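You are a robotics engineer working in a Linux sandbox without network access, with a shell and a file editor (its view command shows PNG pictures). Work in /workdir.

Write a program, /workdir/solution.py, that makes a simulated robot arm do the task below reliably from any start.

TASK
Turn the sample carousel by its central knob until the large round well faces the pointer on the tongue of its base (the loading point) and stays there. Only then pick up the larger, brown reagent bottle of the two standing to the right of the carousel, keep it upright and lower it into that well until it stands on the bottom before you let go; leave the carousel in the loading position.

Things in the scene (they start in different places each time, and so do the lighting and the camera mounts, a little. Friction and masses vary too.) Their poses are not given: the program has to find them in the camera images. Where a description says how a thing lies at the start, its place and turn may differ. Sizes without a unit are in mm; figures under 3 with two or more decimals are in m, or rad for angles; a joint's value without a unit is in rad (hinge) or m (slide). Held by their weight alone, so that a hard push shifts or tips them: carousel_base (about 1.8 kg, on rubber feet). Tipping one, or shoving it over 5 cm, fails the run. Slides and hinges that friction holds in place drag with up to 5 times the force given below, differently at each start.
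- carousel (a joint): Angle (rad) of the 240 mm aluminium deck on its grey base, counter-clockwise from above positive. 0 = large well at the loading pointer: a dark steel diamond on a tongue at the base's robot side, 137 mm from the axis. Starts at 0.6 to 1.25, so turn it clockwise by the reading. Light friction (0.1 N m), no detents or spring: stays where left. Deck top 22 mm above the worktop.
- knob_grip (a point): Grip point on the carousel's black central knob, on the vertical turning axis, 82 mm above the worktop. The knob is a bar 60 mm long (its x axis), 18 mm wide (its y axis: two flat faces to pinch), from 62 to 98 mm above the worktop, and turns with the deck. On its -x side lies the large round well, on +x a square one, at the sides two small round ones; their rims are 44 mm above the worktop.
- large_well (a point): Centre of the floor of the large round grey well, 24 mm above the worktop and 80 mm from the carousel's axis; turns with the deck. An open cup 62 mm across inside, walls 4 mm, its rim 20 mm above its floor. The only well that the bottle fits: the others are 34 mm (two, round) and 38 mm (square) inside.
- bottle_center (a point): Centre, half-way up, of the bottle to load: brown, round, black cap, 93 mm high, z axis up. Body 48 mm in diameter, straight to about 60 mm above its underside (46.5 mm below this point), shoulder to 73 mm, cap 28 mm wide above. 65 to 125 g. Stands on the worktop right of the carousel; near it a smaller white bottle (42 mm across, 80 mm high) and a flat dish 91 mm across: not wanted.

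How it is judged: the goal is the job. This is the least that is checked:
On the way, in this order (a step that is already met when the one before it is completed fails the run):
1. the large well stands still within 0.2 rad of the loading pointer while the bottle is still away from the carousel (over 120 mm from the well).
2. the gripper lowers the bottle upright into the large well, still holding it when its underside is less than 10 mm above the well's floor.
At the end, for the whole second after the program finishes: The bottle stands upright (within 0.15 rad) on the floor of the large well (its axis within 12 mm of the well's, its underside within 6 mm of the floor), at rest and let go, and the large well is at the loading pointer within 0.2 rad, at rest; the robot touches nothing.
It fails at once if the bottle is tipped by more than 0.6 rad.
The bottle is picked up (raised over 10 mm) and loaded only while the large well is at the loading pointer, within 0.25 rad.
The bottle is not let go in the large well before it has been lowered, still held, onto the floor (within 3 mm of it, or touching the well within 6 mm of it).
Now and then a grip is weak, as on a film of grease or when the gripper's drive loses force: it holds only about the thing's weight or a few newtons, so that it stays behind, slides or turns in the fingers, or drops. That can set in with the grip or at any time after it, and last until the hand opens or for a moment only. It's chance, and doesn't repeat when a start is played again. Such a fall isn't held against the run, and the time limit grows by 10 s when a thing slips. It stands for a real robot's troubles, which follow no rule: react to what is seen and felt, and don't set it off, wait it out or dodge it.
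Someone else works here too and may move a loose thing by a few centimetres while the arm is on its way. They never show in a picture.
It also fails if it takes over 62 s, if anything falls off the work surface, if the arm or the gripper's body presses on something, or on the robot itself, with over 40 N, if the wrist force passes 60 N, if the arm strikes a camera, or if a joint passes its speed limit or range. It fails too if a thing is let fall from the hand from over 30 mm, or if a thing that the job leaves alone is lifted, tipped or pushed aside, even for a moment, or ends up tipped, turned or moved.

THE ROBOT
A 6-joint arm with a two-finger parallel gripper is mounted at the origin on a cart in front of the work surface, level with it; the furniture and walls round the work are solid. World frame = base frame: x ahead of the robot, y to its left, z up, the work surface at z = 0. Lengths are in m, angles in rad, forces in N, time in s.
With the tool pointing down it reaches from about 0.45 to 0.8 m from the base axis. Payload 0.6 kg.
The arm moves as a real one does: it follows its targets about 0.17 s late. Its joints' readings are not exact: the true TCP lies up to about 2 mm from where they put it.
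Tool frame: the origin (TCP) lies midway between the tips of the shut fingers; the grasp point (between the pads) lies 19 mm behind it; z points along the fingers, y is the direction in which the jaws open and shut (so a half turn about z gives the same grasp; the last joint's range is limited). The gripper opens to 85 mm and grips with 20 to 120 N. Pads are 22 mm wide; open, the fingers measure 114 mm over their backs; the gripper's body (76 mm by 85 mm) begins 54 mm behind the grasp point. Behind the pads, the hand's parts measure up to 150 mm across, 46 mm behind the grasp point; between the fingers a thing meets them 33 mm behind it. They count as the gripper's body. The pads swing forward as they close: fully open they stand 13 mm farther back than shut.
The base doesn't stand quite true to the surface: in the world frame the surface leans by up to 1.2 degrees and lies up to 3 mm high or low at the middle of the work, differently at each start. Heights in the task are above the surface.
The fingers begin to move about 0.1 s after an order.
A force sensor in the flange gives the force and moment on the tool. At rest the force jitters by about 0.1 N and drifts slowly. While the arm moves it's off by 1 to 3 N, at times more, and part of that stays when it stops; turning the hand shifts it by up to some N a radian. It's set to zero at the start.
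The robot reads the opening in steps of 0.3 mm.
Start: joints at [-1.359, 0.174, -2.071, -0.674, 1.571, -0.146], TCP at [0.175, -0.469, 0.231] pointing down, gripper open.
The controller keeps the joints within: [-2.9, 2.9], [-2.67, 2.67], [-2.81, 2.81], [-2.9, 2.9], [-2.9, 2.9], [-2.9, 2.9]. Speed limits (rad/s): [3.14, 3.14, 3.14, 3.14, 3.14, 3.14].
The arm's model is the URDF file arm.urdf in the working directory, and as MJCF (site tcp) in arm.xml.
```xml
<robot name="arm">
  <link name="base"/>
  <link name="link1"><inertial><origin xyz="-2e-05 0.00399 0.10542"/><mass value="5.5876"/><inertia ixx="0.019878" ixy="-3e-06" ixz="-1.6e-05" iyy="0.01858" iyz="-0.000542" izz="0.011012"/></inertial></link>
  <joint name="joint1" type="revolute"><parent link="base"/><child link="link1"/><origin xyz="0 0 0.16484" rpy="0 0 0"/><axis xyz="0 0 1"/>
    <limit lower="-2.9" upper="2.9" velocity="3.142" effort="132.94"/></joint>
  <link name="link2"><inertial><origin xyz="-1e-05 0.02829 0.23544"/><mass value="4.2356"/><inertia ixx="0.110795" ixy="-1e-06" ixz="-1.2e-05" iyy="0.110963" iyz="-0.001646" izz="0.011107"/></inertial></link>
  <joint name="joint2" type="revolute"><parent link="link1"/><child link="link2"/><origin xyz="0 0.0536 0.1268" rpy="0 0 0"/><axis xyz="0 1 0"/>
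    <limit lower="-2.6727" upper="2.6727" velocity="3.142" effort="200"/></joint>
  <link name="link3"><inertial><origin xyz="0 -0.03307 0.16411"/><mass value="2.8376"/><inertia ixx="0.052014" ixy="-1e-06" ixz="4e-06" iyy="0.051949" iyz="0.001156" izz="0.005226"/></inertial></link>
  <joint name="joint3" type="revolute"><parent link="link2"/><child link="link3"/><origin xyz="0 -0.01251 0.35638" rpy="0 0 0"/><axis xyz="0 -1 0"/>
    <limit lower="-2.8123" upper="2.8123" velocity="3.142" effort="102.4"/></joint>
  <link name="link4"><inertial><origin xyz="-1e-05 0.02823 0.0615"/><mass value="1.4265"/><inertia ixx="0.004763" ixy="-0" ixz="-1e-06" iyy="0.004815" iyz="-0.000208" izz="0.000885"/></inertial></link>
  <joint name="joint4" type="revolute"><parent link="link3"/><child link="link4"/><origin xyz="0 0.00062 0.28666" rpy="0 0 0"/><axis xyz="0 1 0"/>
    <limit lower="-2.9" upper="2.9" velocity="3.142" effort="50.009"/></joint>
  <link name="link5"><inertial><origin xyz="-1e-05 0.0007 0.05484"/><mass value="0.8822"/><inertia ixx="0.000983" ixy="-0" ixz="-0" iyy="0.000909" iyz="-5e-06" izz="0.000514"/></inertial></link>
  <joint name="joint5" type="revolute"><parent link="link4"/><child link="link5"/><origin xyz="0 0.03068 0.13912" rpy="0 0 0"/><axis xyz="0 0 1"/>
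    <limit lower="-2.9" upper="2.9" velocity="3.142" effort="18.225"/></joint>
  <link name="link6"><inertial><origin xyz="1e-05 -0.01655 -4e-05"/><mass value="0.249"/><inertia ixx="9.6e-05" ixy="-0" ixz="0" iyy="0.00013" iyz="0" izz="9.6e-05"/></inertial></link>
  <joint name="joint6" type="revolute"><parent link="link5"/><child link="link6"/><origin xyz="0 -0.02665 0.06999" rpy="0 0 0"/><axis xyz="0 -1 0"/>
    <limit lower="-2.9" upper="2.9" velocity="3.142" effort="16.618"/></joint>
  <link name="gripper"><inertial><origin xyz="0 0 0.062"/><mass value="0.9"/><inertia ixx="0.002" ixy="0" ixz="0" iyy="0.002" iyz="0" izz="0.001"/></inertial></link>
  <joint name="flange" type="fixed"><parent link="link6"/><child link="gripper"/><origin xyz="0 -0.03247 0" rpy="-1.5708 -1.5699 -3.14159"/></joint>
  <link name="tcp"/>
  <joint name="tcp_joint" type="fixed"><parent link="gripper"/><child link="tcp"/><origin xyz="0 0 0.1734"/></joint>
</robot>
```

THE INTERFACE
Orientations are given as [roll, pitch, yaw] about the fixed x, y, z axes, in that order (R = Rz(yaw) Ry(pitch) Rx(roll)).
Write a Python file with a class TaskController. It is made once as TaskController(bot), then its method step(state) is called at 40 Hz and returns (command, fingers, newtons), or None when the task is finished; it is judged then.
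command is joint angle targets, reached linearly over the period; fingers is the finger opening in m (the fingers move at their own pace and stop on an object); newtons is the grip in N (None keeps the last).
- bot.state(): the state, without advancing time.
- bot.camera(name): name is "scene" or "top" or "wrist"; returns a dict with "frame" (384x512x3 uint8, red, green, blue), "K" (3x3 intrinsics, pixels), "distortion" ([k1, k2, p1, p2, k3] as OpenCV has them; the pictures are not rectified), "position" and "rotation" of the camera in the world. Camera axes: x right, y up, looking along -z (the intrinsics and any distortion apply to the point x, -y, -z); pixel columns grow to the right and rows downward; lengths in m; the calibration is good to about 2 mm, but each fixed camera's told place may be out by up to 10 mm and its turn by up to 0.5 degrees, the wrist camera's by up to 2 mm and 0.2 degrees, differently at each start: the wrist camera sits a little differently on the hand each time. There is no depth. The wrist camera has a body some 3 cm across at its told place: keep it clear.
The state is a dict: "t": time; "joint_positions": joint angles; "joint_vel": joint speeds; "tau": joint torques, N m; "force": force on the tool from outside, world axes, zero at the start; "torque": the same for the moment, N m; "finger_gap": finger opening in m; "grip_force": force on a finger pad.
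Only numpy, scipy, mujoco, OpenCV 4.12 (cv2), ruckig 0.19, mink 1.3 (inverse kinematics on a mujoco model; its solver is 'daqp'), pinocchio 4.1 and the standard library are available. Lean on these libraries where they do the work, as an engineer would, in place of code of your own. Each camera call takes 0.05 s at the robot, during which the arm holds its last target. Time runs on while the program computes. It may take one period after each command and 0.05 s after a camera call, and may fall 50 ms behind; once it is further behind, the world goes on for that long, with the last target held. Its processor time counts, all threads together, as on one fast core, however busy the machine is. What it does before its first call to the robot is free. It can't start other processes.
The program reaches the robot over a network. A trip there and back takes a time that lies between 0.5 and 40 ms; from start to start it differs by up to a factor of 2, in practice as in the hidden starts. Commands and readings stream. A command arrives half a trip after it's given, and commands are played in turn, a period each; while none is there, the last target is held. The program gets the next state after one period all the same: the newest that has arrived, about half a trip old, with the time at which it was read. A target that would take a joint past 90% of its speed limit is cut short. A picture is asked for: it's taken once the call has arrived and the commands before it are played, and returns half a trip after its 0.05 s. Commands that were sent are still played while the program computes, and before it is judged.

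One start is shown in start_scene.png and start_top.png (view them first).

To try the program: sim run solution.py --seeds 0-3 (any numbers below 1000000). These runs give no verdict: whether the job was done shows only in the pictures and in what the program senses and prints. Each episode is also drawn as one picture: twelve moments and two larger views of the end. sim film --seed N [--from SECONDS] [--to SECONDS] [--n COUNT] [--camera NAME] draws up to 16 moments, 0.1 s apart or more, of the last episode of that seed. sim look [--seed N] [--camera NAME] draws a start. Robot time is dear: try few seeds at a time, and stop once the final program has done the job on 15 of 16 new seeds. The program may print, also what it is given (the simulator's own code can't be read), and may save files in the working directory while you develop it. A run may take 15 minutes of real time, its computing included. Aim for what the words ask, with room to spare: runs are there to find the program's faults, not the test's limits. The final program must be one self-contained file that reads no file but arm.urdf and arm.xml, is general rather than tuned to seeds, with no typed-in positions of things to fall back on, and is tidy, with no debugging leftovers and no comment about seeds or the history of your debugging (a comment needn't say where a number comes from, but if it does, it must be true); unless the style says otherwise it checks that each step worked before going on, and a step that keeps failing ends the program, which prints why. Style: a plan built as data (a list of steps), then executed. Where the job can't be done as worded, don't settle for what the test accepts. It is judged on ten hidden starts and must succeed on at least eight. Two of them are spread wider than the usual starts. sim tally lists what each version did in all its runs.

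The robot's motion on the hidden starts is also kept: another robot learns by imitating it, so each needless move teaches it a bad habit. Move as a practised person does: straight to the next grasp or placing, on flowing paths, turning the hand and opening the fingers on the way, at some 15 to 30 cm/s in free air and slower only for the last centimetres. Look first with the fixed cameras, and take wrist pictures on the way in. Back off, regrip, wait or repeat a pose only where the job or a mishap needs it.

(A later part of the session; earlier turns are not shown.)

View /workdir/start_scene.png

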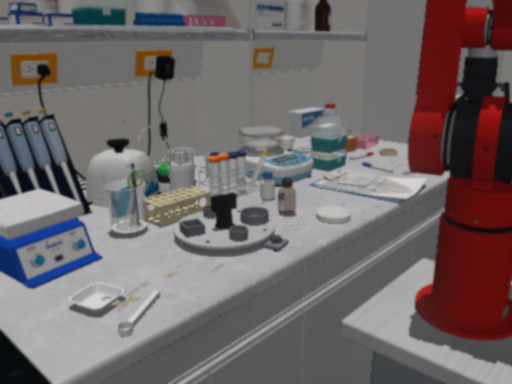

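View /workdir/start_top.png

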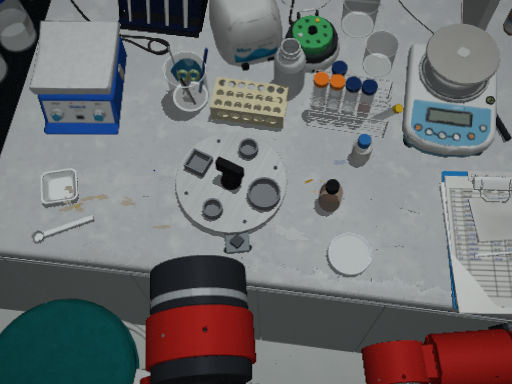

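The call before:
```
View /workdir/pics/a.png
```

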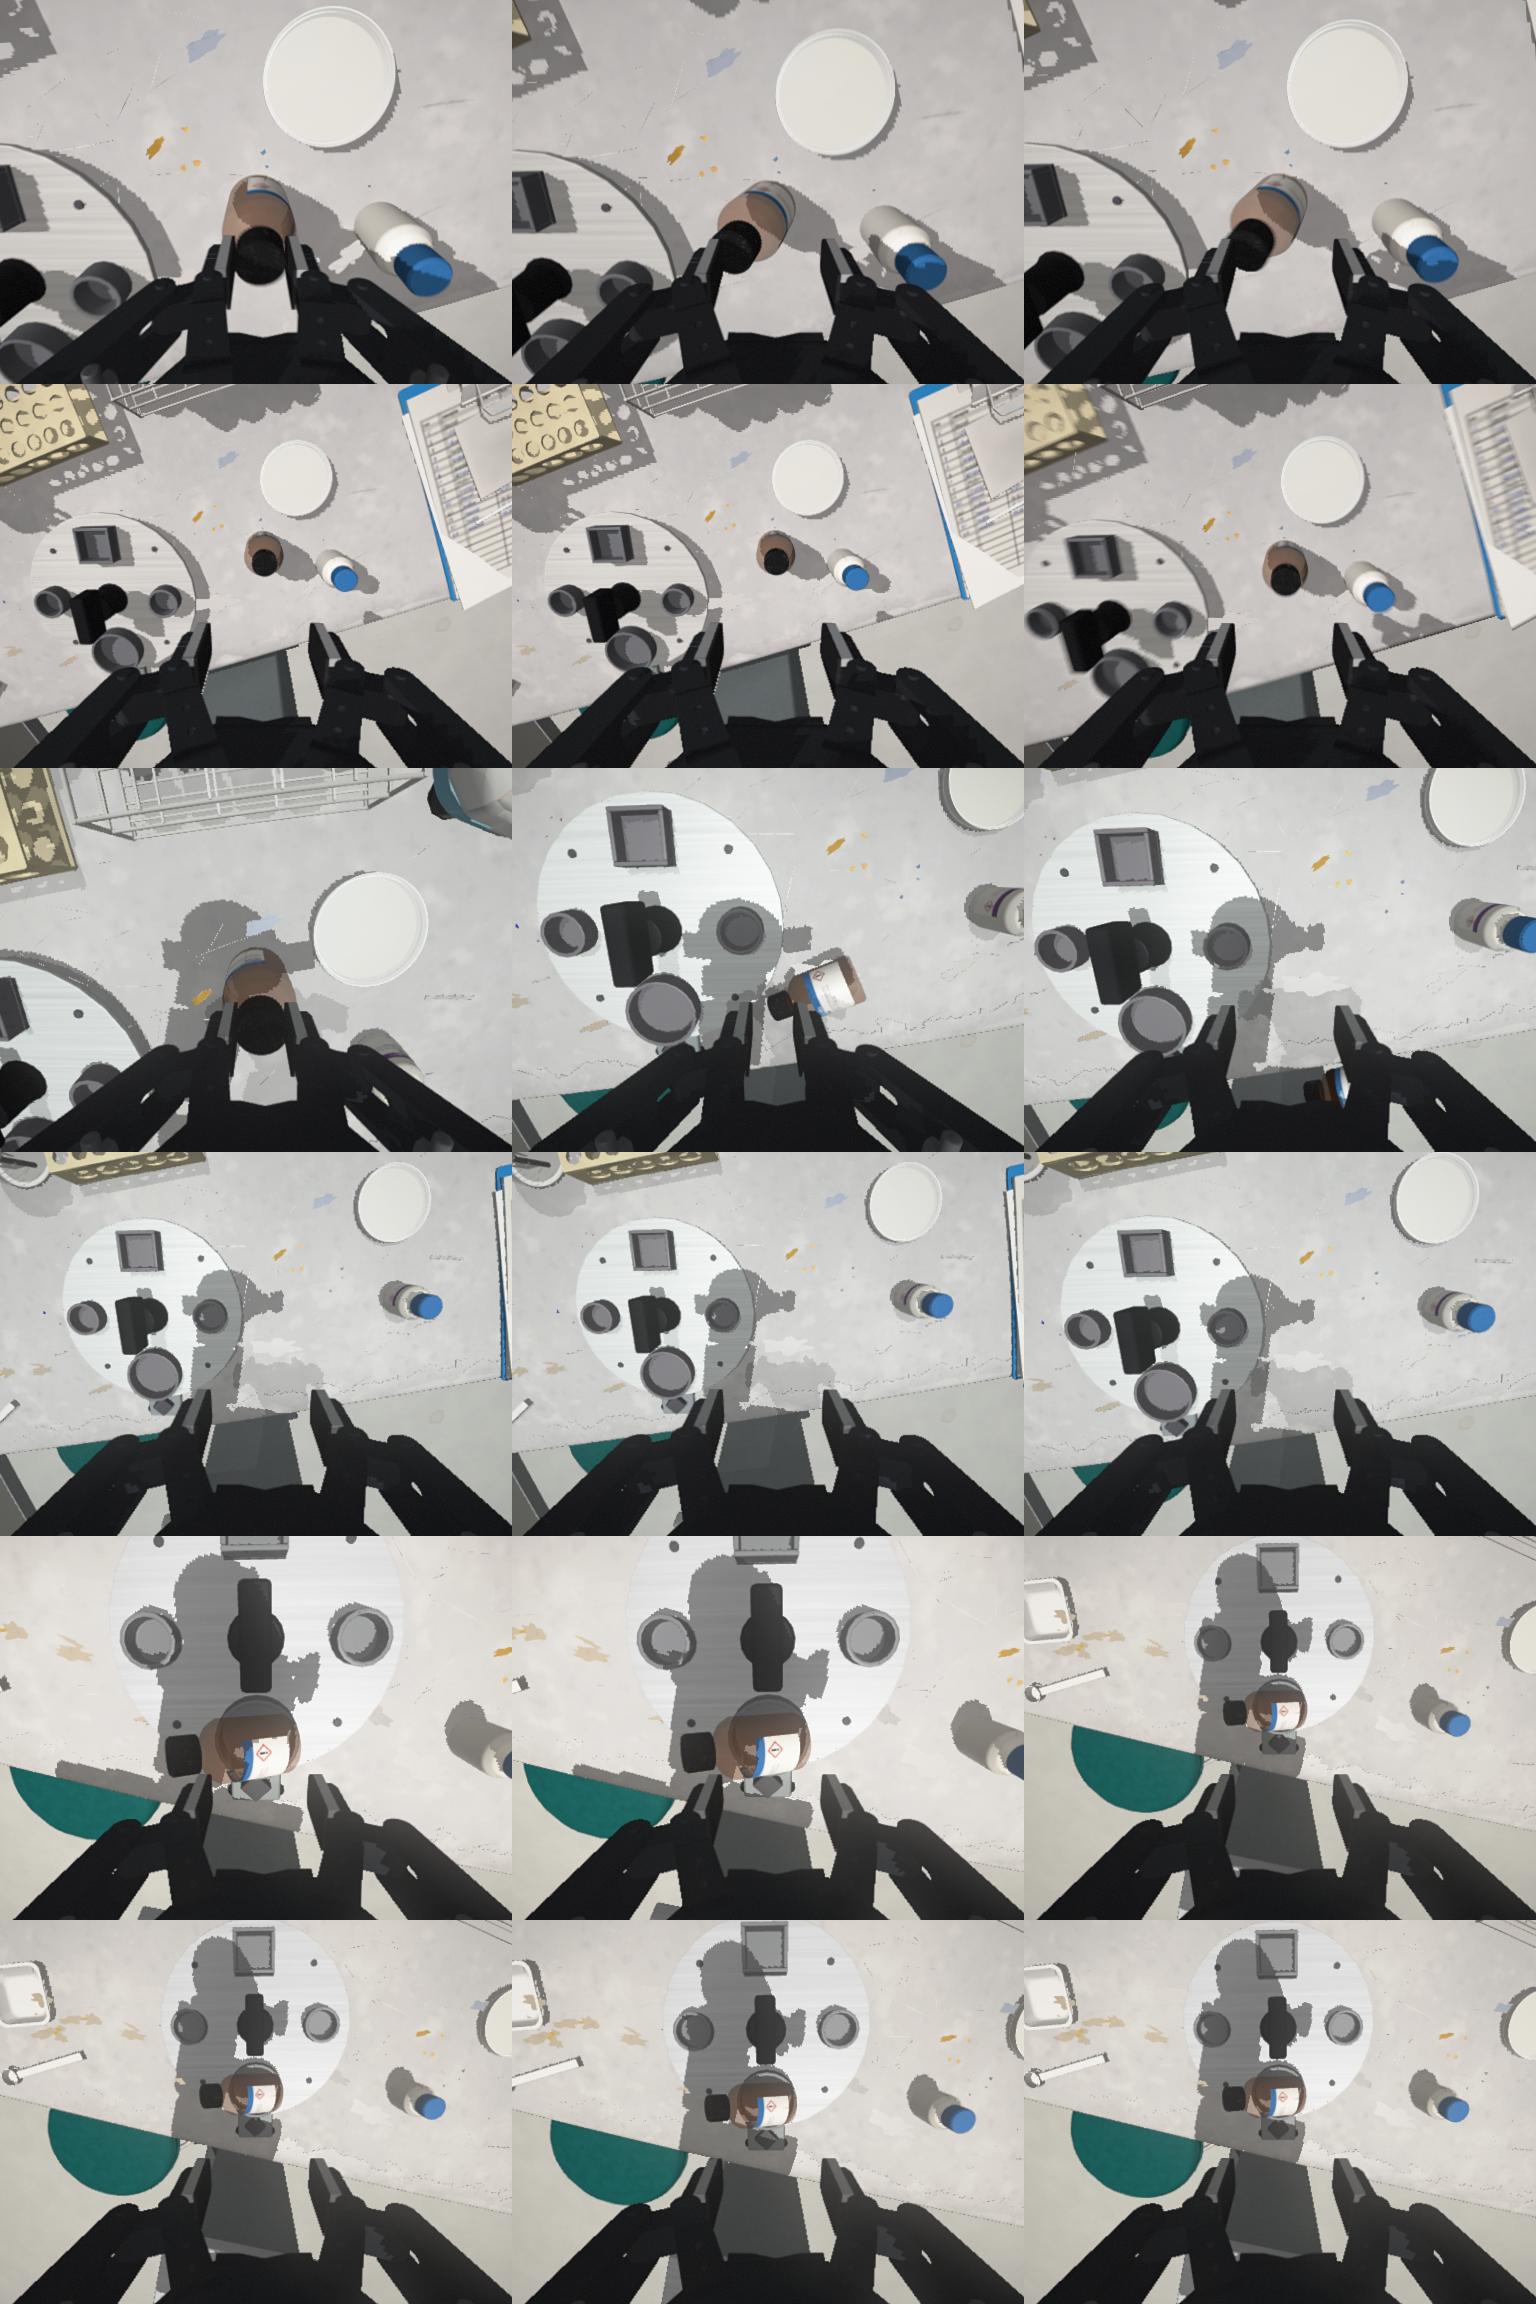

